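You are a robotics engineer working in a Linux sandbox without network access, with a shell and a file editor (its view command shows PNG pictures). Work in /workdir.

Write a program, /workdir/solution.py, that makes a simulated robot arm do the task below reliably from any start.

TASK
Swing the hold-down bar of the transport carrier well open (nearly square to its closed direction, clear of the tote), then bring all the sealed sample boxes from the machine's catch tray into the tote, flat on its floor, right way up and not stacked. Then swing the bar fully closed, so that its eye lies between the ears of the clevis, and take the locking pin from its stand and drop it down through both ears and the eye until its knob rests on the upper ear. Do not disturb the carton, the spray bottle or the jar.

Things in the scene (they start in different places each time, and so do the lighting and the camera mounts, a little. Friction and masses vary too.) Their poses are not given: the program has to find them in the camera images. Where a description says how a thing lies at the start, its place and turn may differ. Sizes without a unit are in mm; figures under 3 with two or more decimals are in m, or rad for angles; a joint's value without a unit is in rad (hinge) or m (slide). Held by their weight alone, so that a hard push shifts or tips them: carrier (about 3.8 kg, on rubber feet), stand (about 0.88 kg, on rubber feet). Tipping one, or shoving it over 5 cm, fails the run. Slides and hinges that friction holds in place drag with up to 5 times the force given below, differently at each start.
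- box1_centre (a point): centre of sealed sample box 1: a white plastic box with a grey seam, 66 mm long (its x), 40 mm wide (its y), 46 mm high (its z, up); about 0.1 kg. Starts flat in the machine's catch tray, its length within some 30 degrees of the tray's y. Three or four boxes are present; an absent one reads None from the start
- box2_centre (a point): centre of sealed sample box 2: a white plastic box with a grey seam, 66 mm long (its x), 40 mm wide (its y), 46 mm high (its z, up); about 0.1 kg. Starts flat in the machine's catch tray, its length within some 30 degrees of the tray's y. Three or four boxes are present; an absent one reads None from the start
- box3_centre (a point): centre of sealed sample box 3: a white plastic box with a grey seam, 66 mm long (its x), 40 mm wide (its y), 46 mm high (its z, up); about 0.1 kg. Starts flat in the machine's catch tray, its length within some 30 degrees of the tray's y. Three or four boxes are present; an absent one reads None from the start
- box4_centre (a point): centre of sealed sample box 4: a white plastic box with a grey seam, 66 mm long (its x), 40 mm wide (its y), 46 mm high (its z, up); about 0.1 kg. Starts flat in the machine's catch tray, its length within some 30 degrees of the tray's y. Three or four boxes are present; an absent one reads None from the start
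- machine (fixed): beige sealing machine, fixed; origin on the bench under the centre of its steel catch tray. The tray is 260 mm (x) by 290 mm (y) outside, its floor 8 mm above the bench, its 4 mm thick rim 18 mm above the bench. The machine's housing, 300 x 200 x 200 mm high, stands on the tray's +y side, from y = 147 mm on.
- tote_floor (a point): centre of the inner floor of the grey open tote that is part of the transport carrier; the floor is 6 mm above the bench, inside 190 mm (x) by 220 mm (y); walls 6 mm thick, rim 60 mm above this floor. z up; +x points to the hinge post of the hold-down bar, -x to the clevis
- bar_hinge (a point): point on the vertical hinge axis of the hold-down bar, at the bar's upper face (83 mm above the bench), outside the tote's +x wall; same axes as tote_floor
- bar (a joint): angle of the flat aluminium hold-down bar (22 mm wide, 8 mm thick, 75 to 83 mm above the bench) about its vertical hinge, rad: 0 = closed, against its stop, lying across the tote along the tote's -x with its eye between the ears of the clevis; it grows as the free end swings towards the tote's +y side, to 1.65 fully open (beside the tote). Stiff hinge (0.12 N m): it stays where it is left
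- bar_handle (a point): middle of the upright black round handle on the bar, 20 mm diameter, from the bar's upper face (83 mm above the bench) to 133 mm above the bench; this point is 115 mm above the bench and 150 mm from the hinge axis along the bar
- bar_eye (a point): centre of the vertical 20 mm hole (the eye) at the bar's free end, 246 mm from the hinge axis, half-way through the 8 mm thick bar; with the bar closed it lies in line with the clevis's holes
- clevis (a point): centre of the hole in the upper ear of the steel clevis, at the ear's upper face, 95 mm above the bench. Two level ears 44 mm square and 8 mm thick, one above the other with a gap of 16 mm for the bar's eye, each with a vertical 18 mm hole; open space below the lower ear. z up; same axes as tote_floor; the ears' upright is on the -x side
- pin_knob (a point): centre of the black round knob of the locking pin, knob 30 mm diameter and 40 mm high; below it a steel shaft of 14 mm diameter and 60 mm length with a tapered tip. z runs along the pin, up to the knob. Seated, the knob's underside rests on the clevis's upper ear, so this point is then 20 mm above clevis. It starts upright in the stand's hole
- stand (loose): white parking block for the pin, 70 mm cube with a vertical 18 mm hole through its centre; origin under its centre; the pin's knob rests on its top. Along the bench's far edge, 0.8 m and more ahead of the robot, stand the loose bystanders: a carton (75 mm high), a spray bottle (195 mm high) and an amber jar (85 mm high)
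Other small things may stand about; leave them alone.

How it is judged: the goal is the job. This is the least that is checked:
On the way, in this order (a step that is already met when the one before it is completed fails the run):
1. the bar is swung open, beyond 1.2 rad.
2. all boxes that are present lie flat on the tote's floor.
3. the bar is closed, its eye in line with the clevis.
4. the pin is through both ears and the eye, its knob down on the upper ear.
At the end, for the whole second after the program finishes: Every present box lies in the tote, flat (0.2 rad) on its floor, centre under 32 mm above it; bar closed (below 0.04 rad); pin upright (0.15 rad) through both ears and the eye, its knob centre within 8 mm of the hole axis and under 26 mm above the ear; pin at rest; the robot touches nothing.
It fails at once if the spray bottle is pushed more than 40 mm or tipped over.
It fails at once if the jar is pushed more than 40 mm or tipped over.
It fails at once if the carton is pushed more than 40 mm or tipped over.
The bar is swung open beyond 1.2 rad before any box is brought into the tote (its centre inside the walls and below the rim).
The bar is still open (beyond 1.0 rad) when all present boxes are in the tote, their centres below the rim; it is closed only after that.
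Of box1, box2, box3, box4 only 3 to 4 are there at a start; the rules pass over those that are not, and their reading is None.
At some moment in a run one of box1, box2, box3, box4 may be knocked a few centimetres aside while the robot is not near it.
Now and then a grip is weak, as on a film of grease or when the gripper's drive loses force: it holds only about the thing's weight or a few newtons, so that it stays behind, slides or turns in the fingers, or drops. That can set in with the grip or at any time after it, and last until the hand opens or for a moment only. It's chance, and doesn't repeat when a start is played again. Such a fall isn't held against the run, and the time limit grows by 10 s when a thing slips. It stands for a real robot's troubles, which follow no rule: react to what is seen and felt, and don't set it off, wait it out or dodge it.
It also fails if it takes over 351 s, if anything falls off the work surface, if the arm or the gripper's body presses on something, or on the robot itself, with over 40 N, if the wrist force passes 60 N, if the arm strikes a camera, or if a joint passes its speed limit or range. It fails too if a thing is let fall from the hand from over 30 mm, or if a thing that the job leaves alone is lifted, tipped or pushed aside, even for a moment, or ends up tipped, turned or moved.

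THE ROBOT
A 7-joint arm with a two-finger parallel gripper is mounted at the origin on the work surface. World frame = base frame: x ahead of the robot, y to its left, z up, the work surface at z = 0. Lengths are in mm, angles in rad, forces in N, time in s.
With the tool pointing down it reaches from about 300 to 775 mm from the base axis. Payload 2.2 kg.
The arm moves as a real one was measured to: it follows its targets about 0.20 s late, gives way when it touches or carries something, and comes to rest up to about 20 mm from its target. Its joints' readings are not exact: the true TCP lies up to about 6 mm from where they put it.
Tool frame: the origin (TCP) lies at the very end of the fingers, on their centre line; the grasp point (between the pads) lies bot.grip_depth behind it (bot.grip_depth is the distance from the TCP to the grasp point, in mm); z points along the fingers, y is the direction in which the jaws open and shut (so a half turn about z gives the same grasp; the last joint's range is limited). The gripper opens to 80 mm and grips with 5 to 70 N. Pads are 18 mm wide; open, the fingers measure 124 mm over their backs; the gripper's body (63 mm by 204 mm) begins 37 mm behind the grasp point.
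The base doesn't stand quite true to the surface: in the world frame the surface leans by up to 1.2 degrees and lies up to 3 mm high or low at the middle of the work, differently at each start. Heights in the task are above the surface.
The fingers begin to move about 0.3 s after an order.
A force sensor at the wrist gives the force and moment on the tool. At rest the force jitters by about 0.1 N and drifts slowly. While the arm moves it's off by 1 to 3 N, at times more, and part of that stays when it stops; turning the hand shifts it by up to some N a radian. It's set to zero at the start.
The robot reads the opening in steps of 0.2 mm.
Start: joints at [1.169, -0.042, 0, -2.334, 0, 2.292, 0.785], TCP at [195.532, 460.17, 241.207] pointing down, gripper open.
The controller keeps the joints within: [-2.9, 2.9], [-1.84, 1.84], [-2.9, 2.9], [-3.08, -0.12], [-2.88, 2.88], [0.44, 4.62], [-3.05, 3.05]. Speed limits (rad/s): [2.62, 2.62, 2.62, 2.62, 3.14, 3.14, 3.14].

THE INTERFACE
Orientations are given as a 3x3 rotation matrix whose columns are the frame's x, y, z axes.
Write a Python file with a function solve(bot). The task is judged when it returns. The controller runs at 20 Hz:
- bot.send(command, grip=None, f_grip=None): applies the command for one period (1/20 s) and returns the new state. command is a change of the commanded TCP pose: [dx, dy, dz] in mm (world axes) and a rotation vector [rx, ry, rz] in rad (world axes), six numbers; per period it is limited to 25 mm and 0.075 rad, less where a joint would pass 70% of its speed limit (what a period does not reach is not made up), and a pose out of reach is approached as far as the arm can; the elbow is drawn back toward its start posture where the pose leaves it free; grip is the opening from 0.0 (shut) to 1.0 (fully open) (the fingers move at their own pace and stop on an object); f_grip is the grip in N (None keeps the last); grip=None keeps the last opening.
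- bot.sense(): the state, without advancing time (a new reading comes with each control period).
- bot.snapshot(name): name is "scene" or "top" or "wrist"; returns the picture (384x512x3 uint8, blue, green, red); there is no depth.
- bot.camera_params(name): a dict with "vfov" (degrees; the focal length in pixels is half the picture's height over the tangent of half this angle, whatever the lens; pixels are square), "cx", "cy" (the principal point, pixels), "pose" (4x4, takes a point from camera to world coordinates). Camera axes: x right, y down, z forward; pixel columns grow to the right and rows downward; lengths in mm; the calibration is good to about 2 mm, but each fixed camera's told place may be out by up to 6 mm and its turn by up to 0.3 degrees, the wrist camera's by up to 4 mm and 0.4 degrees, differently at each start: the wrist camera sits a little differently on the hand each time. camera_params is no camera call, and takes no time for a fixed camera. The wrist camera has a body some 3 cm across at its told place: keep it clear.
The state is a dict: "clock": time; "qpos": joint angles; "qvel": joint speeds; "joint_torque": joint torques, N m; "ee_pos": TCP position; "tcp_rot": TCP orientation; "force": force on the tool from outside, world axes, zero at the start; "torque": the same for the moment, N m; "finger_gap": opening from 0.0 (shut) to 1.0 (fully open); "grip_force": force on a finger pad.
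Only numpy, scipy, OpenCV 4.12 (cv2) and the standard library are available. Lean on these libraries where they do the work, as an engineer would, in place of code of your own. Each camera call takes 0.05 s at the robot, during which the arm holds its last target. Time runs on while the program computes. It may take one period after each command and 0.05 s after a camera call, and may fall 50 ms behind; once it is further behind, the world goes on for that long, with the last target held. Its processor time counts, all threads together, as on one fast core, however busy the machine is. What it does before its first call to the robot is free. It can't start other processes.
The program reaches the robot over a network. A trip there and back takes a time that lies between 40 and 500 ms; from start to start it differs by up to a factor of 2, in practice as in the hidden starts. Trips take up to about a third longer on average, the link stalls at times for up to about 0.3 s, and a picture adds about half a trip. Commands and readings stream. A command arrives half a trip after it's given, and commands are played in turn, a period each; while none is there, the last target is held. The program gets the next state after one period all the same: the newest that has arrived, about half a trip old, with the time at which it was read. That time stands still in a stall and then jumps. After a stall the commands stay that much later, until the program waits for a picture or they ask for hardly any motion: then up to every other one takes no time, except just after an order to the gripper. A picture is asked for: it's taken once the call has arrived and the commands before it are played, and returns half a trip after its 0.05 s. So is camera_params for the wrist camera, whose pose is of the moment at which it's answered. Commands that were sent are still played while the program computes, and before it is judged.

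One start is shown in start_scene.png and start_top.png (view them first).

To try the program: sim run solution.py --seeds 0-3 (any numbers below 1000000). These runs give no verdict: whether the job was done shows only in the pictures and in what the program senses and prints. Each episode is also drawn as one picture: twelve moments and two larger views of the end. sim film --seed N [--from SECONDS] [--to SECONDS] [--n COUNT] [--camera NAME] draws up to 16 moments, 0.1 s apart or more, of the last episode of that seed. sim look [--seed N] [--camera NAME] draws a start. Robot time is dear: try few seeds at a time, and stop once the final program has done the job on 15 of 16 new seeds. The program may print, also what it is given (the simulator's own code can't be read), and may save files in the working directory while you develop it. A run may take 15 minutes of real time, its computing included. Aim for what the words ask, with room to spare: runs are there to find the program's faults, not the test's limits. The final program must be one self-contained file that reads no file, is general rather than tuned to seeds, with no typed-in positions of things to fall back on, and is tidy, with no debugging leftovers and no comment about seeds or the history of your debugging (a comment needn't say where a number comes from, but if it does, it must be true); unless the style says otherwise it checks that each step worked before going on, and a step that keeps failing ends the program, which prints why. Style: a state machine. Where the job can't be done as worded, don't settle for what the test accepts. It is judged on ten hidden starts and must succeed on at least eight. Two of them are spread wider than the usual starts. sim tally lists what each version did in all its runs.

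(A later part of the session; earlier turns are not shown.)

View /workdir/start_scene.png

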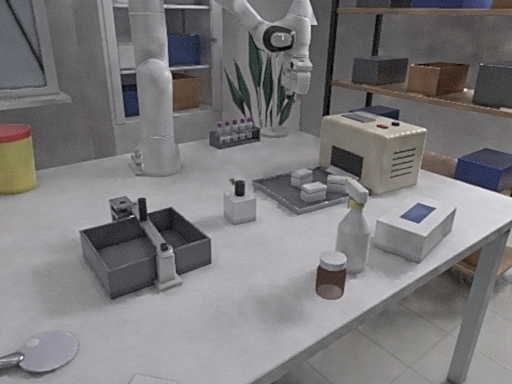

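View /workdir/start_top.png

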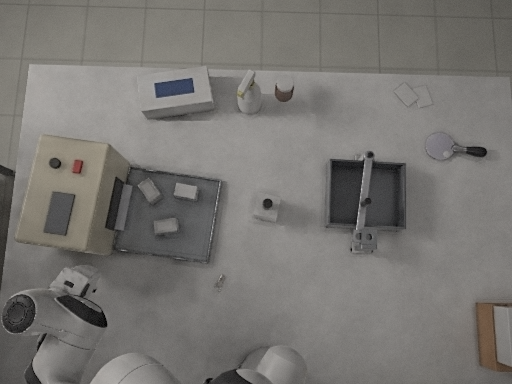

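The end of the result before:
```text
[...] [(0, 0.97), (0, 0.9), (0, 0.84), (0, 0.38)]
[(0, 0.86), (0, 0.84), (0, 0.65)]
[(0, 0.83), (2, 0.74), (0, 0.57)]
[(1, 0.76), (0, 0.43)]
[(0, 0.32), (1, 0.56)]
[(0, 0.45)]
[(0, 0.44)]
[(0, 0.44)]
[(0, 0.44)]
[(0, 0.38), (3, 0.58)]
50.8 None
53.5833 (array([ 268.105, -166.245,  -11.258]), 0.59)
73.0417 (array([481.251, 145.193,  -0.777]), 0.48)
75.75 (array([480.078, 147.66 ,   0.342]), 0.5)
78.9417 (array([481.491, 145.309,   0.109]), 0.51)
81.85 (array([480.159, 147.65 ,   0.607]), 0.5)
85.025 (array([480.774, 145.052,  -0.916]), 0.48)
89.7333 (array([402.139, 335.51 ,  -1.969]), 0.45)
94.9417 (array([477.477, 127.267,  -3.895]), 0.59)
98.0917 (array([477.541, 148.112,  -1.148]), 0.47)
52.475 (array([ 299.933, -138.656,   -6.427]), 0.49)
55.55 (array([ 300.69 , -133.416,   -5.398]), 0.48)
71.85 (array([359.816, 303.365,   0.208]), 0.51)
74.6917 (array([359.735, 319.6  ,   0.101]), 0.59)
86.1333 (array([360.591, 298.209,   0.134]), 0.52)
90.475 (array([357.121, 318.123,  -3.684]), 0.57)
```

```bash
cd /workdir && wc -l src/*.py && cat src/a_vision.py
```

```bash
cd /workdir && cat src/b_models.py
```

```bash
cd /workdir && cat src/c_arm.py
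```

```bash
cd /workdir && head -c 29000 src/d_job.py
```

```bash
cd /workdir && tail -c +29001 src/d_job.py; cat src/z_dev.py src/x_boxes.py src/x_pin.py; cat t8.py t7.py show.py; ls data
```

```text
  304 src/a_vision.py
  472 src/b_models.py
  256 src/c_arm.py
  662 src/d_job.py
   13 src/x_boxes.py
   13 src/x_pin.py
   31 src/z_dev.py
 1751 total
"""Open the carrier's bar, move the sample boxes into the tote, close the bar and pin it.

A state machine (Job) looks, acts and checks in turn. Things are found by matching edge
models to pictures: roughly in the top camera, then exactly in the wrist camera. Grasps
and routes are chosen by their clearance in a simple collision model.
Lengths are in mm, angles in rad, forces in N.
"""
import itertools
from collections import Counter
from dataclasses import dataclass
from functools import cache

import cv2
import numpy as np
from scipy import ndimage
from scipy.spatial.transform import Rotation

cv2.setNumThreads(1)
inv, norm = np.linalg.inv, np.linalg.norm


# ---------------------------------------------------------------- poses

def pose(xyz=(0, 0, 0), yaw=0.0, tilt=(0, 0)):
    """4x4 pose: turned by yaw about z, then leaned by the rotation vector (tilt, 0)."""
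    c, s = np.cos(yaw), np.sin(yaw)
    T = np.array([[c, -s, 0, xyz[0]], [s, c, 0, xyz[1]], [0, 0, 1, xyz[2]], [0, 0, 0, 1.0]])
    if tilt[0] or tilt[1]:
        T[:3, :3] = rotation([tilt[0], tilt[1], 0]) @ T[:3, :3]
    return T


def rigid(R, p):
    T = np.eye(4)
    T[:3, :3], T[:3, 3] = R, p
    return T


def rotation(rotvec):
    return cv2.Rodrigues(np.asarray(rotvec, float))[0]


def rotvec_of(R):
    return Rotation.from_matrix(R).as_rotvec()


def apply(T, points):
    return np.asarray(points, float) @ T[:3, :3].T + T[:3, 3]


def yaw_of(T):
    return np.arctan2(T[1, 0], T[0, 0])


def wrap(angle, period=2 * np.pi):
    return (angle + period / 2) % period - period / 2


# ---------------------------------------------------------------- edge matching

FAINT_EDGE = 0.012      # relative change of brightness per pixel


class Shape:
    """A thing as the camera sees it: points on its edges, and solids that hide edges."""

    def __init__(self, step):
        self.step = step
        self.points, self.tangents = np.zeros((0, 3)), np.zeros((0, 3))
        self.solids, self.posts = [], []

    def _add(self, points, tangents):
        self.points = np.vstack([self.points, points])
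        self.tangents = np.vstack([self.tangents, np.broadcast_to(tangents, points.shape)])
        return self

    def line(self, a, b):
        a, b = np.array(a, float), np.array(b, float)
        n = max(1, round(norm(b - a) / self.step))
        return self._add(a + np.outer((np.arange(n) + 0.5) / n, b - a), (b - a) / norm(b - a))

    def rect(self, x0, x1, y0, y1, z):
        corners = [(x0, y0, z), (x1, y0, z), (x1, y1, z), (x0, y1, z)]
        for k in range(4):
            self.line(corners[k - 1], corners[k])
        return self

    def uprights(self, x0, x1, y0, y1, z0, z1):
        for x, y in itertools.product((x0, x1), (y0, y1)):
            self.line((x, y, z0), (x, y, z1))
        return self

    def circle(self, x, y, z, radius, n=20):
        a = np.arange(n) * 2 * np.pi / n
        c, s = np.cos(a), np.sin(a)
        return self._add(np.c_[x + radius * c, y + radius * s, z + 0 * a], np.c_[-s, c, 0 * a])

    def solid(self, x0, x1, y0, y1, z0, z1):
        self.solids.append((np.array([x0, y0, z0]) + 0.4, np.array([x1, y1, z1]) - 0.4))
        return self

    def post(self, x, y, z0, z1, radius):
        """The two outlines of an upright cylinder, which depend on the viewpoint."""
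        self.posts.append((np.array([x, y]), z0, z1, radius))
        return self

    def turned(self, R):
        """Turn the edges and solids by right angles."""
        self.points, self.tangents = self.points @ R.T, self.tangents @ R.T
        self.solids = [(np.minimum(R @ a, R @ b), np.maximum(R @ a, R @ b)) for a, b in self.solids]
        return self

    def edges(self, eye):
        points, tangents = [self.points], [self.tangents]
        for centre, z0, z1, radius in self.posts:
            d = eye[:2] - centre
            if norm(d) > 1.5 * radius:
                z = np.arange(z0 + 1, z1, self.step / 2)
                for side in (-1, 1):
                    a = np.arctan2(d[1], d[0]) + side * np.arccos(radius / norm(d))
                    xy = centre + radius * np.array([np.cos(a), np.sin(a)])
                    points.append(np.c_[np.tile(xy, (len(z), 1)), z])
                    tangents.append(np.tile([0, 0, 1.0], (len(z), 1)))
        return np.vstack(points), np.vstack(tangents)

    def hides(self, eye, points):
        hidden = np.zeros(len(points), bool)
        ray = points - eye + 1e-9
        for low, high in self.solids:
            a, b = (low - eye) / ray, (high - eye) / ray
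            enter, leave = np.minimum(a, b).max(1), np.maximum(a, b).min(1)
            hidden |= (enter < leave) & (enter < 1) & (leave > 0)
        return hidden


class View:
    """One picture with its camera model. `hand` is the TCP pose for a wrist picture."""

    def __init__(self, image, params, camera, hand=None):
        self.image, self.camera, self.hand = image, camera, hand
        self.focal = image.shape[0] / 2 / np.tan(np.radians(params["vfov"]) / 2)
        self.centre = np.array([params["cx"], params["cy"]])
        self.size = np.array(image.shape[1::-1])
        self.grey = cv2.GaussianBlur(image.astype(np.float32).mean(2), (0, 0), 0.8)
        level = 32 * (cv2.blur(self.grey, (21, 21)) + 20)
        self.gx = cv2.Scharr(self.grey, cv2.CV_32F, 1, 0) / level
        self.gy = cv2.Scharr(self.grey, cv2.CV_32F, 0, 1) / level
        self.clear = np.ones(image.shape[:2], np.uint8)
        self._fields = {}

    def mask(self, points):
        """Ignore the part of the picture that is covered by the hull of these world points."""
        cv2.fillConvexPoly(self.clear, cv2.convexHull(self.project(points).astype(np.int32)), 0)
        self._fields.clear()

    def pixels(self, points):
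        """Pixels of points given in camera coordinates."""
        return self.centre + self.focal * points[..., :2] / np.maximum(points[..., 2:], 1.0)

    def project(self, points):
        return self.pixels(apply(inv(self.camera), points))

    def on_plane(self, uv, z):
        ray = self.camera[:3, :3] @ np.append((uv - self.centre) / self.focal, 1)
        return self.camera[:3, 3] + ray * (z - self.camera[2, 3]) / ray[2]

    def inside(self, uv):
        u, v = np.clip(uv, 0, self.size - 1).astype(int).T
        return ((uv > 3) & (uv < self.size - 4)).all(-1) & (self.clear[v, u] > 0)

    def field(self, blur):
        """Edge direction as a doubled-angle vector; its length saturates with contrast."""
        if blur not in self._fields:
            gx, gy = self.gx, self.gy
            field = np.dstack([gx * gx - gy * gy, 2 * gx * gy])
            field /= (gx * gx + gy * gy + FAINT_EDGE ** 2)[..., None]
            field = cv2.GaussianBlur(field * self.clear[..., None], (0, 0), blur)
            field[[0, -1]] = field[:, [0, -1]] = 0
            self._fields[blur] = field
        return self._fields[blur]


def sample(channel, uv):
    return ndimage.map_coordinates(channel, [uv[..., 1], uv[..., 0]], order=1, mode="nearest")


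def seen_edges(view, shape, T, others=(), clip=True):
    """Unhidden edge points of a shape posed T in camera coordinates, and their image normals."""
    eye = inv(T)[:3, 3]
    points, tangents = shape.edges(eye)
    keep = ~shape.hides(eye, points)
    at = apply(T, points)
    for other, U in others:
        if other is not shape or U is not T:
            back = inv(U)
            keep &= ~other.hides(back[:3, 3], apply(back, at))
    uv = view.pixels(at)
    along = view.pixels(at + tangents @ T[:3, :3].T) - uv
    length = norm(along, axis=1)
    keep &= length * at[:, 2] / view.focal > 0.2
    if clip:
        keep &= view.inside(uv)
    return points[keep], (along[:, ::-1] * [-1, 1])[keep] / length[keep, None]


def doubled(normals):
    return np.c_[normals[:, 0] ** 2 - normals[:, 1] ** 2, 2 * normals[:, 0] * normals[:, 1]]


def edge_support(view, shape, T, others=(), blur=0.6):
    """The seen edge points of a shape at world pose T, and how well the picture bears each out."""
    to_camera = inv(view.camera)
    points, normals = seen_edges(view, shape, to_camera @ T, [(s, to_camera @ U) for s, U in others])
    uv, field = view.project(apply(T, points)), view.field(blur)
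    found = np.c_[sample(field[..., 0], uv), sample(field[..., 1], uv)]
    return points, (found * doubled(normals)).sum(1)


def match(view, shape, T, others=(), blur=0.6):
    """How well a shape at world pose T lies on the picture's edges (0 = chance, 1 = perfect)."""
    _, support = edge_support(view, shape, T, others, blur)
    return float(support.mean()) if len(support) >= 10 else 0.0


def search(view, shape, frame, xs, ys, yaws, blur, count=1, apart=20.0, tile=90.0, lean=np.eye(4), others=()):
    """The best (score, world pose) pairs on a grid within a frame, for a shape posed `lean` in each."""
    field = view.field(blur).reshape(-1, 2)
    to_camera = inv(view.camera) @ frame
    hiding = [(other, inv(view.camera) @ U) for other, U in others]
    score, best_yaw = np.full((len(xs), len(ys)), -1.0), np.zeros((len(xs), len(ys)))
    tiles = [np.array_split(np.arange(len(v)), int(np.ptp(v) / tile) + 1) for v in (xs, ys)]
    for i, j in itertools.product(*tiles):
        middle = np.array([xs[i].mean(), ys[j].mean(), 0])
        grid = np.stack(np.meshgrid(xs[i], ys[j], [0], indexing="ij"), -1).reshape(-1, 3)
        shifts = ((grid - middle) @ to_camera[:3, :3].T).astype(np.float32)
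        cell = np.ix_(i, j)
        for yaw in yaws:
            T = to_camera @ pose(middle, yaw) @ lean
            points, normals = seen_edges(view, shape, T, hiding, clip=False)
            at = apply(T, points).astype(np.float32)
            scale = np.float32(view.focal) / (shifts[:, 2:] + at[:, 2])
            u, v = (np.clip(((shifts[:, k, None] + at[:, k]) * scale
                             + np.float32(view.centre[k] + 0.5)).astype(np.int32), 0, view.size[k] - 1)
                    for k in (0, 1))
            found = field.take(v * view.size[0] + u, axis=0).reshape(len(grid), -1)
            value = (found @ doubled(normals).ravel().astype(np.float32)).reshape(len(i), len(j))
            value /= max(len(points), 1)
            best_yaw[cell] = np.where(value > score[cell], yaw, best_yaw[cell])
            score[cell] = np.maximum(value, score[cell])
    peaks = []
    for _ in range(count):
        i, j = np.unravel_index(score.argmax(), score.shape)
        if score[i, j] < 0 and peaks:
            break
        peaks.append((score[i, j], frame @ pose((xs[i], ys[j], 0), best_yaw[i, j])))
        score[np.hypot(xs[:, None] - xs[i], ys - ys[j]) < apart] = -1
    return peaks


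def span(half, step):
    n = int(round(half / step))
    return np.arange(-n, n + 1) * float(step)


def fit(layout, start, sigma, radii=(5, 3, 2, 2)):
    """Fit parameters so that model edges lie on picture edges.

    layout(x) lists (view, shape, pose in camera coordinates); sigma is the prior spread of
    each parameter about start. Returns the parameters and the share of points on an edge.
    """
    start, sigma = np.array(start, float), np.array(sigma, float)
    x, share = start.copy(), 0.0
    for radius in radii:
        parts, tracks = layout(x), []
        offsets = span(radius + 1, 0.5)
        for view, shape, T in parts:
            points, normals = seen_edges(view, shape, T, [(s, U) for v, s, U in parts if v is view])
            uv = view.pixels(apply(T, points))
            probe = uv[:, None] + offsets[:, None] * normals[:, None]
            slope = np.abs(sample(view.gx, probe) * normals[:, :1] + sample(view.gy, probe) * normals[:, 1:])
            left, mid, right = slope[:, :-2], slope[:, 1:-1], slope[:, 2:]
            merit = np.where((mid >= left) & (mid > right), np.sqrt(mid), 0)
            k = (merit * np.exp(-0.5 * (offsets[1:-1] / radius) ** 2)).argmax(1)
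            left, mid, right, merit = (a[np.arange(len(k)), k] for a in (left, mid, right, merit))
            shift = offsets[k + 1] + 0.25 * np.clip((right - left) / (2 * mid - left - right + 1e-9), -1, 1)
            weight = (merit > 0) * mid ** 2 / (mid ** 2 + FAINT_EDGE ** 2)
            tracks.append((points, normals, uv + shift[:, None] * normals, weight))

        def residuals(params):
            return np.concatenate([((view.pixels(apply(T, points)) - target) * normals).sum(1)
                                   for (view, _, T), (points, normals, target, _) in zip(layout(params), tracks)])

        weight, r0 = np.concatenate([t[3] for t in tracks]), residuals(x)
        if len(r0) < 10:
            return x, 0.0
        J = np.column_stack([(residuals(x + d) - r0) * 100 for d in np.diag(sigma / 100)])
        step = np.zeros(len(x))
        for scale in np.geomspace(radius / 2, max(0.5, radius / 5), 5):
            w = weight / (1 + ((r0 + J @ step) / scale) ** 2)
            step = -np.linalg.solve(J.T @ (w[:, None] * J) + np.eye(len(x)),
                                    J.T @ (w * r0) + (x - start) / sigma)
        x = x + step * sigma
        share = float(np.mean((np.abs(r0 + J @ step) < 1.0) & (weight > 0.25)))
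    return x, share
```

```text


# ---------------------------------------------------------------- the things
# Frames lie on the bench under the thing's centre; the bar's lies under its hinge,
# a box's in its centre and the pin's in the centre of its knob.

HINGE_X, HANDLE_RADIUS, CLEVIS_X = 112.0, 150.0, -134.0
TOTE_FLOOR, TRAY_FLOOR, EAR_TOP, STAND_TOP, HANDLE_TOP = 6.0, 8.0, 95.0, 70.0, 133.0
PIN_TIP = np.array([0, 0, -80.0])
PIN_LYING = pose((0, 0, 18), tilt=(0, 0.15 - np.pi / 2))     # on the bench, its tip towards +x
BOX_SIZE = np.array([66.0, 40.0, 46.0])
UPRIGHT, ON_SIDE, ON_END, UPSIDE_DOWN = range(4)
BOX_RESTS = [np.round(rotation(np.pi * np.array(r)))
             for r in ((0, 0, 0), (0.5, 0, 0), (0, 0.5, 0), (1, 0, 0))]

# Solid parts as (x0, x1, y0, y1, z0, z1).
TOTE_WALLS = [(-101, -95, -116, 116, 0, 66), (95, 101, -116, 116, 0, 66),
              (-101, 101, -116, -110, 0, 66), (-101, 101, 110, 116, 0, 66)]
CARRIER_PARTS = TOTE_WALLS + [(-166, -112, -22, 22, 0, EAR_TOP), (101, 128, -15, 15, 0, 100)]
BAR_PARTS = [(-229, 0, -11, 11, 75, 83), (-263, -229, -17, 17, 75, 83)]
HANDLE_PART = (-160, -140, -10, 10, 83, HANDLE_TOP)
MACHINE_PARTS = [(-150, 150, 147, 347, 0, 200), (-70, 70, 121, 147, 26, 39), (-70, 70, 133, 147, 26, 48),
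                 (-130, -126, -145, 145, 0, 18), (126, 130, -145, 145, 0, 18),
                 (-130, 130, -145, -141, 0, 18), (-75, 75, 143, 147, 45, 121), (-100, 110, 200, 300, 200, 218)]
FLOOR_PART = (-2000, 2000, -2000, 2000, -100, 0)
SHAFT_PART = (-8, 8, -8, 8, -82, -20)
STAND_PART = (-35, 35, -35, 35, 0, STAND_TOP)
KNOB_PART = (-15, 15, -15, 15, -20, 20)


def carrier_shape():
    shape = Shape(7).rect(-101, 101, -116, 116, 66).rect(-95, 95, -110, 110, 66)
    for wall in TOTE_WALLS:
        shape.solid(*wall)
    shape.step = 3
    shape.rect(-166, -112, -22, 22, EAR_TOP).solid(-166, -112, -22, 22, 87, EAR_TOP)
    return shape.circle(CLEVIS_X, 0, EAR_TOP, 9)


def bar_shape():
    shape = Shape(6).line((-226, 11, 83), (-20, 11, 83)).line((-226, -11, 83), (-20, -11, 83))
    shape.rect(-263, -229, -17, 17, 83).circle(-246, 0, 83, 10, 12)
    shape.circle(-HANDLE_RADIUS, 0, HANDLE_TOP, 10).post(-HANDLE_RADIUS, 0, 95, HANDLE_TOP, 10)
    return shape.solid(*BAR_PARTS[0]).solid(-158, -142, -8, 8, 83, HANDLE_TOP)


def tray_shape():
    """The tray's rim, with the chute and the black window in the housing above it."""
    shape = Shape(9).rect(-130, 130, -145, 145, 18).rect(-126, 126, -141, 141, 18)
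    shape.step = 3
    for y, z in ((144.7, 121), (143.7, 47.3), (121.4, 30)):
        shape.line((-68, y, z), (68, y, z))
    for side in (-1, 1):
        shape.line((side * 74.7, 144.7, 50), (side * 74.7, 144.7, 118))
        shape.line((side * 70, 122, 30.5), (side * 70, 143, 47))
    return shape.solid(-68, 68, 125, 147, 26, 30)


def pin_shape(shaft):
    shape = Shape(4).circle(0, 0, 19.5, 14.4, 32).circle(0, 0, -19, 14.4, 48).post(0, 0, -19, 19, 14.8)
    for x, y in ((11, 11), (13.5, 5), (5, 13.5)):
        shape.solid(-x, x, -y, y, -20.5, 19)
        if shaft:
            shape.solid(-x / 2, x / 2, -y / 2, y / 2, -74, -20)
    return shape.post(0, 0, -70, -22, 7).circle(0, 0, -73, 7, 32) if shaft else shape


def box_shape(rest):
    shape = Shape(6).rect(-32.5, 32.5, -19.5, 19.5, 22.7).rect(-32.5, 32.5, -19.5, 19.5, -22.7)
    shape.uprights(-32.5, 32.5, -19.5, 19.5, -22, 22)
    shape.step = 10
    shape.rect(-33, 33, -20, 20, 7).rect(-33, 33, -20, 20, 9)
    return shape.solid(-32.5, 32.5, -19.5, 19.5, -23, 23).turned(rest)


def pad_shape():
    """Outlines of the black finger pads with the gripper open, in the tool frame."""
    shape = Shape(0.7)
    for side in (-1, 1):
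        shape.line((8.75, side * 41, PAD_EDGE), (8.75, side * 48, PAD_EDGE))
        shape.line((8.75, side * 49.4, PAD_EDGE - 1), (8.75, side * 49.4, PAD_EDGE - 13))
    return shape


PAD_EDGE = -2.0
CARRIER, BAR, PADS = carrier_shape(), bar_shape(), pad_shape()
TOTE_RIM = Shape(16).rect(-101, 101, -116, 116, 66).rect(-95, 95, -110, 110, 66)
TRAY = tray_shape()
MACHINE_OUTLINE = (Shape(16).line((-128, -143, 18), (128, -143, 18)).line((-128, -143, 18), (-128, 140, 18))
                   .line((128, -143, 18), (128, 140, 18)).rect(-150, 150, 147, 347, 200))
LABEL = Shape(4).rect(-22.5, 22.5, -12.5, 12.5, 23)
BOXES = [box_shape(rest) for rest in BOX_RESTS]
SEAM = Shape(4).rect(-33, 33, -20, 20, 8).solid(-33, 33, -20, 20, -23, 23)
STAND = Shape(5).rect(-35, 35, -35, 35, STAND_TOP).rect(-35, 35, -35, 35, 0).solid(*STAND_PART)
KNOB, PIN = pin_shape(shaft=False), pin_shape(shaft=True)


@dataclass(eq=False)
class Box:
    frame: np.ndarray       # level frame in the box's centre
    rest: int               # the face it lies on
    score: float = 0.0

    @property
    def centre(self):
        return self.frame[:3, 3]

    @property
    def size(self):
        return np.abs(BOX_RESTS[self.rest]) @ BOX_SIZE

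    @property
    def top(self):
        """The direction in which the box's top faces."""
        return self.frame[:3, :3] @ BOX_RESTS[self.rest][:, 2]

    @property
    def part(self):
        return tuple(np.outer(self.size, [-0.5, 0.5]).ravel())


def bar_pose(carrier, angle):
    return carrier @ pose((HINGE_X, 0, 0), -angle)


# ---------------------------------------------------------------- finding things

BOX_MATCH = 0.45


def refine(view, shape, T, sigma, others=(), radii=(4, 3, 2, 2)):
    """Fit x, y, z and yaw of one shape; returns its world pose."""
    to_camera = inv(view.camera)
    hiding = [(view, blank(s), to_camera @ U) for s, U in others]
    x, _ = fit(lambda x: [(view, shape, to_camera @ T @ pose(x[:3], x[3]))] + hiding,
               np.zeros(4), sigma, radii)
    return T @ pose(x[:3], x[3])


@cache
def blank(shape):
    """A shape that only hides others."""
    solids = Shape(shape.step)
    solids.solids = shape.solids
    return solids


def guesses(view, shape, T, reach, turn, heights, blur=1.2, step=1.5):
    """For each height, the best (score, world pose) on a fine grid round the pose T."""
    grid = span(reach, step)
    yaws = span(turn, turn / 3) if turn else [0.0]
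    return [search(view, shape, T @ pose((0, 0, z)), grid, grid, yaws, blur)[0] for z in heights]


def locate(view, shape, T, reach, turn, heights, others=(), step=1.5):
    """World pose of a shape near T. Parallel edges make false fits, so several heights are tried."""
    found = sorted(guesses(view, shape, T, reach, turn, heights, step=step), key=lambda f: -f[0])
    fits = [refine(view, shape, U, [2, 2, 2, 0.04], others, (3, 2)) for _, U in found[:3]]
    return max(fits, key=lambda U: match(view, shape, U, others) - 0.006 * abs(U[2, 3] - T[2, 3]))


def calibrate_mount(views, told):
    """Correct the wrist camera's place on the hand from where it sees the finger pads."""
    def layout(x):
        return [(view, PADS, inv(told) @ pose(x)) for view in views]

    fits = []
    for view in views:
        _, pads = max(guesses(view, PADS, view.hand, 7, 0, span(6, 1), 1.0, 0.3), key=lambda f: f[0])
        fits.append(fit(layout, apply(inv(view.hand), pads[:3, 3]), [3, 3, 3], (2, 2, 2)))
    shift, share = max(fits, key=lambda f: f[1])
    return pose(-shift) @ told if share > 0.6 and norm(shift) < 9 else told


def rough_carrier(top):
    """Carrier pose and bar angle in the top camera, from a search of the whole work area."""
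    found = search(top, TOTE_RIM, pose((530, 0, 0)), span(250, 6), span(560, 6), span(0.8, 0.05),
                   1.2, count=4, apart=12, tile=700)
    carriers = [refine(top, CARRIER, T, [5, 5, 4, 0.05], radii=(2, 2)) for _, T in found]
    carrier = max(carriers, key=lambda T: match(top, CARRIER, T))
    return carrier, bar_angle(top, carrier, np.arange(0, 1.66, 0.015))


def bar_angle(view, carrier, angles):
    here = np.zeros(1)
    _, bar = search(view, BAR, bar_pose(carrier, 0), here, here, -angles, 1.2)[0]
    return -yaw_of(inv(carrier) @ bar)


def rough_machine(top):
    found = search(top, MACHINE_OUTLINE, pose((500, 0, 0)), span(240, 7), span(520, 7), span(0.9, 0.045),
                   1.4, count=5, apart=12, tile=700)
    machines = [refine(top, MACHINE_OUTLINE, T, [5, 5, 5, 0.05], radii=(2, 2)) for _, T in found]
    return max(machines, key=lambda T: match(top, MACHINE_OUTLINE, T) + beige_share(top, T))


def beige_share(view, machine):
    """Share of the housing's top that has the housing's colour."""
    grid = np.array(list(itertools.product(span(130, 20), 247 + span(80, 20), [200])))
    blue, _, red = (sample(view.image[..., k].astype(np.float32), view.project(apply(machine, grid)))
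                    for k in range(3))
    return float(np.mean(red > 1.12 * blue))


def rough_stand(top, carrier, machine):
    """The stand in the top camera: a dark spot within reach with the stand's edges round it."""
    dark = 1 - cv2.GaussianBlur(top.grey, (0, 0), 2) / cv2.medianBlur(top.grey.astype(np.uint8), 25).clip(1)
    found = []
    for v, u in np.argwhere((dark == ndimage.maximum_filter(dark, 15)) & (dark > 0.3)):
        spot = top.on_plane((u, v), STAND_TOP + 35) * [1, 1, 0]
        at_carrier, at_machine = apply(inv(carrier), spot), apply(inv(machine), spot)
        taken = ((abs(at_carrier[0] + 18) < 165 and abs(at_carrier[1]) < 135)
                 or (abs(at_machine[0]) < 150 and -160 < at_machine[1] < 420))
        if 280 < norm(spot) < 790 and spot[0] > 200 and not taken:
            _, T = search(top, STAND, pose(spot), span(6, 2), span(6, 2), span(0.8, 0.1), 0.8)[0]
            found.append((dark[v, u] + match(top, STAND, T) + match(top, KNOB, T @ pose((0, 0, 90))), T))
    return max(found, key=lambda f: f[0])[1] if found else None


def fit_carrier(view, carrier, angles, rough):
    """Carrier pose, bar angle and the bar's match in a wrist picture."""
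    to_camera, fits = inv(view.camera), []
    reach, turn, heights, lean = (26, 0.06, span(12, 4), 0.012) if rough else (10, 0.015, span(3, 3), 0.003)
    found = sorted(guesses(view, CARRIER, carrier, reach, turn, heights, step=2 if rough else 1),
                   key=lambda f: -f[0])
    for start in [T for _, T in found[:3]] + ([] if rough else [carrier]):
        def layout(x):
            T = to_camera @ start @ pose(x[:3], x[3], x[4:6])
            return [(view, CARRIER, T), (view, BAR, bar_pose(T, x[6]))]

        x, _ = fit(layout, [0, 0, 0, 0, 0, 0, bar_angle(view, start, angles)],
                   [2, 2, 2, 0.012, lean, lean, 0.03], (4, 3, 2, 2))
        T = start @ pose(x[:3], x[3], x[4:6])
        score = match(view, BAR, bar_pose(T, x[6]), [(CARRIER, T)])
        moved = norm(T[:3, 3] - carrier[:3, 3])
        fits.append((score + match(view, CARRIER, T) - 0.004 * moved, T, x[6], score))
    return max(fits, key=lambda f: f[0])[1:]


def fit_stand(view, stand):
    """Poses of the stand and of the pin's knob on it."""
    lift = pose((0, 0, STAND_TOP + 20))
    _, knob = guesses(view, KNOB, stand @ lift, 26, 0, [0], step=1)[0]
    _, stand = search(view, STAND, knob @ inv(lift), span(6, 1.5), span(6, 1.5), span(0.8, 0.04), 2.0)[0]
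    stand = locate(view, STAND, stand, 8, 0.03, span(12, 3), [(KNOB, knob)], step=1)
    _, knob = guesses(view, KNOB, stand @ lift, 3, 0, [0], step=0.5)[0]
    return stand, refine(view, KNOB, knob, [1, 1, 0.3, 0.001], radii=(2, 2))


def knob_is_there(view, knob):
    face = sample(view.grey, view.project(apply(knob, ring(8, 20))))
    return match(view, KNOB, knob) > 0.4 and np.median(face) < 0.8 * np.percentile(view.grey, 75)


def seam_darkness(view, box):
    """Near 1 if a dark line runs where the seam of the box should be, 0 or less if none does.

    None if the faces with the seam are seen edge-on.
    """
    T = inv(view.camera) @ box.frame @ rigid(BOX_RESTS[box.rest], (0, 0, 0))
    points, normals = seen_edges(view, SEAM, T)
    uv = view.pixels(apply(T, points))
    wide = np.abs(((view.pixels(apply(T, points + [0, 0, 15])) - uv) * normals).sum(1)) > 3
    if wide.sum() < 5:
        return None
    across = span(3.5, 0.5) * max(1, 0.8 * view.focal / T[2, 3])
    profile = sample(view.grey, uv[wide, None] + across[:, None] * normals[wide, None])
    flanks = np.minimum(profile[:, :5].max(1), profile[:, -5:].max(1))
    return float(np.clip((1 - profile[:, 5:-5].min(1) / flanks) / 0.12, -1, 1).mean())


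def box_score(view, box, others, taken):
    """Evidence for a box: its edges, above all on its two weakest sides, its label and its seam.

    Edges in the part of the picture that is taken by other boxes count for little.
    """
    points, support = edge_support(view, BOXES[box.rest], box.frame, others)
    support[sample(taken, view.project(apply(box.frame, points))) > 0] = 0.3
    scaled = points[:, :2] / box.size[:2]
    axis = np.abs(scaled).argmax(1)
    side = 2 * axis + (scaled[np.arange(len(axis)), axis] > 0)
    sides = sorted(support[side == k].sum() / max(3, (side == k).sum()) for k in range(4))
    score, seam = np.dot(sides, [0.35, 0.35, 0.15, 0.15]), seam_darkness(view, box)
    if box.rest != UPRIGHT:
        return float(score) if seam is not None and seam > 0.5 else 0.0
    label = max(0, match(view, LABEL, box.frame, blur=0.9))
    return float(score + 0.15 * label + (0 if seam is None else 0.2 * seam - 0.12))


def find_boxes(view, floor, xs, ys, rests=(UPRIGHT,), others=(), count=14, heights=(0,), least=BOX_MATCH):
    """Boxes that lie on or about the plane z = 0 of the frame floor, with centres in a grid on it."""
    found, taken, others = [], np.zeros_like(view.clear), list(others)
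    for rest in rests:
        shape = BOXES[rest]
        level = floor @ pose((0, 0, Box(floor, rest).size[2] / 2))
        yaws = np.arange(0, 2 * np.pi if rest in (ON_SIDE, ON_END) else np.pi, 0.1)
        for _, T in search(view, shape, level, xs, ys, yaws, 1.5, count, 18):
            if seen_share(view, shape, T) < 0.7:
                continue
            starts = [start for z in heights for start in search(view, shape, T @ pose((0, 0, z)), span(5, 1),
                                                                 span(5, 1), span(0.12, 0.03), 0.9, 2, 2.5,
                                                                 others=others)]
            for _, U in sorted(starts, key=lambda start: -start[0])[:2 + len(heights) // 2]:
                box = Box(refine(view, shape, U, [2, 2, 0.5, 0.04], others, (2, 2)), rest)
                off_floor = abs(box.centre[2] - level[2, 3])
                found.append((box_score(view, box, others, taken) - 0.005 * off_floor, box))
    boxes = []
    for _, box in sorted(found, key=lambda f: -f[0]):
        box.score = box_score(view, box, others, taken)
        if box.score > least and all(gap_between(box, other) > -6 for other in boxes):
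            boxes.append(box)
            others.append((BOXES[box.rest], box.frame))
            outline = cv2.convexHull(view.project(apply(box.frame, BOXES[box.rest].points)).astype(np.int32))
            cv2.polylines(cv2.fillConvexPoly(taken, outline, 1), [outline], True, 1, 5)
    return boxes


def boxes_in_tote(view, carrier, rests):
    """The boxes in the tote; their white tops are lighter than its grey rim."""
    def brightness(points):
        return np.median(sample(view.grey, view.project(points)))

    rim = brightness(apply(carrier, Shape(10).rect(-98, 98, -113, 113, 66).points))
    boxes = find_boxes(view, carrier @ pose((0, 0, TOTE_FLOOR)), span(75, 3), span(90, 3), rests,
                       [(CARRIER, carrier)], 10)
    return [box for box in boxes if brightness(apply(box.frame, ring(12, box.size[2] / 2))) > 1.15 * rim]


def seen_share(view, shape, T):
    return view.inside(view.project(apply(T, shape.points))).mean()


def gap_between(a, b):
    inner = np.array(list(itertools.product(*[(-0.5, -0.25, 0, 0.25, 0.5)] * 2, [0]))) * a.size
    return clearance(apply(a.frame, inner), [(b.frame, b.part)])


def find_lying_pin(view, floor):
    """Level frame under the knob of a pin that lies on the floor, x towards its tip; or None."""
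    to_camera, found = inv(view.camera), []
    for _, T in search(view, PIN, floor, span(120, 3), span(160, 3), np.arange(0, 2 * np.pi, 0.07), 1.5,
                       count=14, lean=PIN_LYING):
        x, _ = fit(lambda x: [(view, PIN, to_camera @ T @ pose(x[:3], x[3]) @ PIN_LYING)],
                   np.zeros(4), [3, 3, 2, 0.06])
        T = T @ pose(x[:3], x[3])
        knob = sample(view.grey, view.project(apply(T @ PIN_LYING, hull_points(KNOB_PART) * 0.5)))
        if np.median(knob) < 0.8 * np.median(view.grey) and seen_share(view, PIN, T @ PIN_LYING) > 0.8:
            found.append((match(view, PIN, T @ PIN_LYING), T))
    score, T = max(found, key=lambda f: f[0], default=(0, None))
    return T if score > 0.45 else None


def pin_slide(view, expected):
    """How far the knob has slid down in the fingers, from where its black lower rim shows."""
    angles = np.outer([-1, 1], np.linspace(0.65, 1.05, 8)).ravel()
    arc = np.c_[np.cos(angles), np.sin(angles)]

    def contrast(drop):
        inner, outer = (sample(view.grey, view.project(apply(
            view.hand @ expected, np.c_[radius * arc, np.full(len(arc), -19 - drop)]))) for radius in (13, 16))
        return np.log((outer + 5) / (inner + 5)).mean()

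    return max(np.arange(-8, 30), key=contrast)


def fit_pin_in_hand(view, expected):
    """Pose of the pin in the tool frame, and its match. It can slide along itself or turn on the pads."""
    from_tool, pads = inv(view.camera) @ view.hand, pose((0, 0, -9))

    def slipped(x):
        return pose((x[0], x[1], 0)) @ pads @ pose(tilt=x[3:5]) @ inv(pads) @ expected @ pose((0, 0, -x[2]))

    trials = [np.array([0, 0, drop, 0, lean]) for drop in np.arange(-10, 26, 2) for lean in span(0.42, 0.035)]
    start = max(trials, key=lambda x: match(view, PIN, view.hand @ slipped(x), blur=2.0)
                - 0.004 * abs(x[2]) - 0.4 * abs(x[4]))
    x, _ = fit(lambda x: [(view, PIN, from_tool @ slipped(x))], start, [0.7, 1, 1.5, 0.02, 0.02], (5, 4, 3, 2, 2))
    return slipped(x), match(view, PIN, view.hand @ slipped(x))


# ---------------------------------------------------------------- the hand and its clearance
# A hand target is (x, y, z, yaw, pitch). With no pitch the tool points down and its x axis,
# the camera's side, has the heading yaw; a positive pitch raises that side.

OPEN = 80.0
TOOL_DOWN = np.diag([1.0, -1.0, -1.0])


def hand_pose(target):
    T = pose(target[:3], target[3])
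    T[:3, :3] = T[:3, :3] @ rotation([0, -target[4], 0]) @ TOOL_DOWN
    return T


def azimuth(point):
    return np.arctan2(point[1], point[0])


def within_wrist_range(point, yaw):
    """The heading yaw, give or take a full turn, that the last joint can reach at a point."""
    return azimuth(point) + 0.785 + wrap(yaw - azimuth(point) - 0.785)


def outward_lean(target):
    """How far the tool points away from the base; that leads the wrist into its singularity."""
    return target[4] * np.cos(target[3] - azimuth(target))


def reachable(target, lean=0.3):
    wrist = apply(hand_pose(target), [0, 0, -219])
    return (abs(target[3] - azimuth(wrist) - 0.785) < 2.7 - 0.6 * abs(target[4])
            and 270 < norm(wrist[:2]) < 765 and outward_lean(target) < lean)


def hull_points(part, step=10.0):
    axes = [np.linspace(a, b, int(np.ceil((b - a) / step)) + 1) for a, b in np.reshape(part, (3, 2))]
    grid = np.array(list(itertools.product(*axes)))
    return grid[(np.isclose(grid, part[::2]) | np.isclose(grid, part[1::2])).any(1)]


def finger_points(gap, side):
    return np.array([(x, side * (gap / 2 + depth * thick), z)
                     for z, thick in ((0, 15), (-9, 15), (-18, 16), (-27, 19), (-36, 22), (-46, 24))
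                     for x in (-10, 0, 10) for depth in (0, 0.5, 1)])


def ring(radius, z):
    a = np.arange(12) * np.pi / 6
    return np.c_[radius * np.cos(a), radius * np.sin(a), z + 0 * a]


HAND_POINTS = np.vstack([hull_points((-31.5, 31.5, -102, 102, -46, -46)),
                         hull_points((-31.5, 31.5, -102, 102, -120, -65), 22),
                         hull_points((45, 98, -15, 25, -110, -72), 20)]
                        + [ring(50, z) for z in (-130, -160, -190)])
FOREARM_END = np.vstack([ring(50, y)[:, [0, 2, 1]] for y in (-50, -15, 20, 55, 90, 115)]) + [-88, 0, 0]


def robot_points(target, gap):
    """Points on the fingers, the gripper, the camera and the wrist, in the world."""
    T = hand_pose(target)
    wrist = apply(T, [0, 0, -219])
    return np.vstack([apply(T, tool_points(round(gap))), apply(pose(wrist, azimuth(wrist)), FOREARM_END)])


@cache
def tool_points(gap):
    return np.vstack([HAND_POINTS, finger_points(gap, -1), finger_points(gap, 1)])


def clearance(points, obstacles):
    """Least signed distance from world points to obstacles given as (pose, part)."""
    least = np.inf
    for T, part in obstacles:
        local = (points - T[:3, 3]) @ T[:3, :3]
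        out = np.maximum(part[::2] - local, local - part[1::2])
        far = np.maximum(np.maximum(out[:, 0], out[:, 1]), out[:, 2])
        if far.min() < least:
            near = far < far.min() * 1.8 + 1
            least = min(least, far.min() if far.min() < 0 else norm(out[near].clip(0), axis=1).min())
    return least


def raised(target, dz):
    return np.asarray(target, float) + [0, 0, dz, 0, 0]


def column_clearance(target, gap, obstacles, load=None):
    """Clearance of the robot, and of load points in the tool frame, on a vertical way to a target."""
    points = robot_points(target, gap)
    if load is not None:
        points = np.vstack([points, apply(hand_pose(target), load)])
    return clearance(np.vstack([points + [0, 0, dz] for dz in (0, 22, 50)]), obstacles)
```

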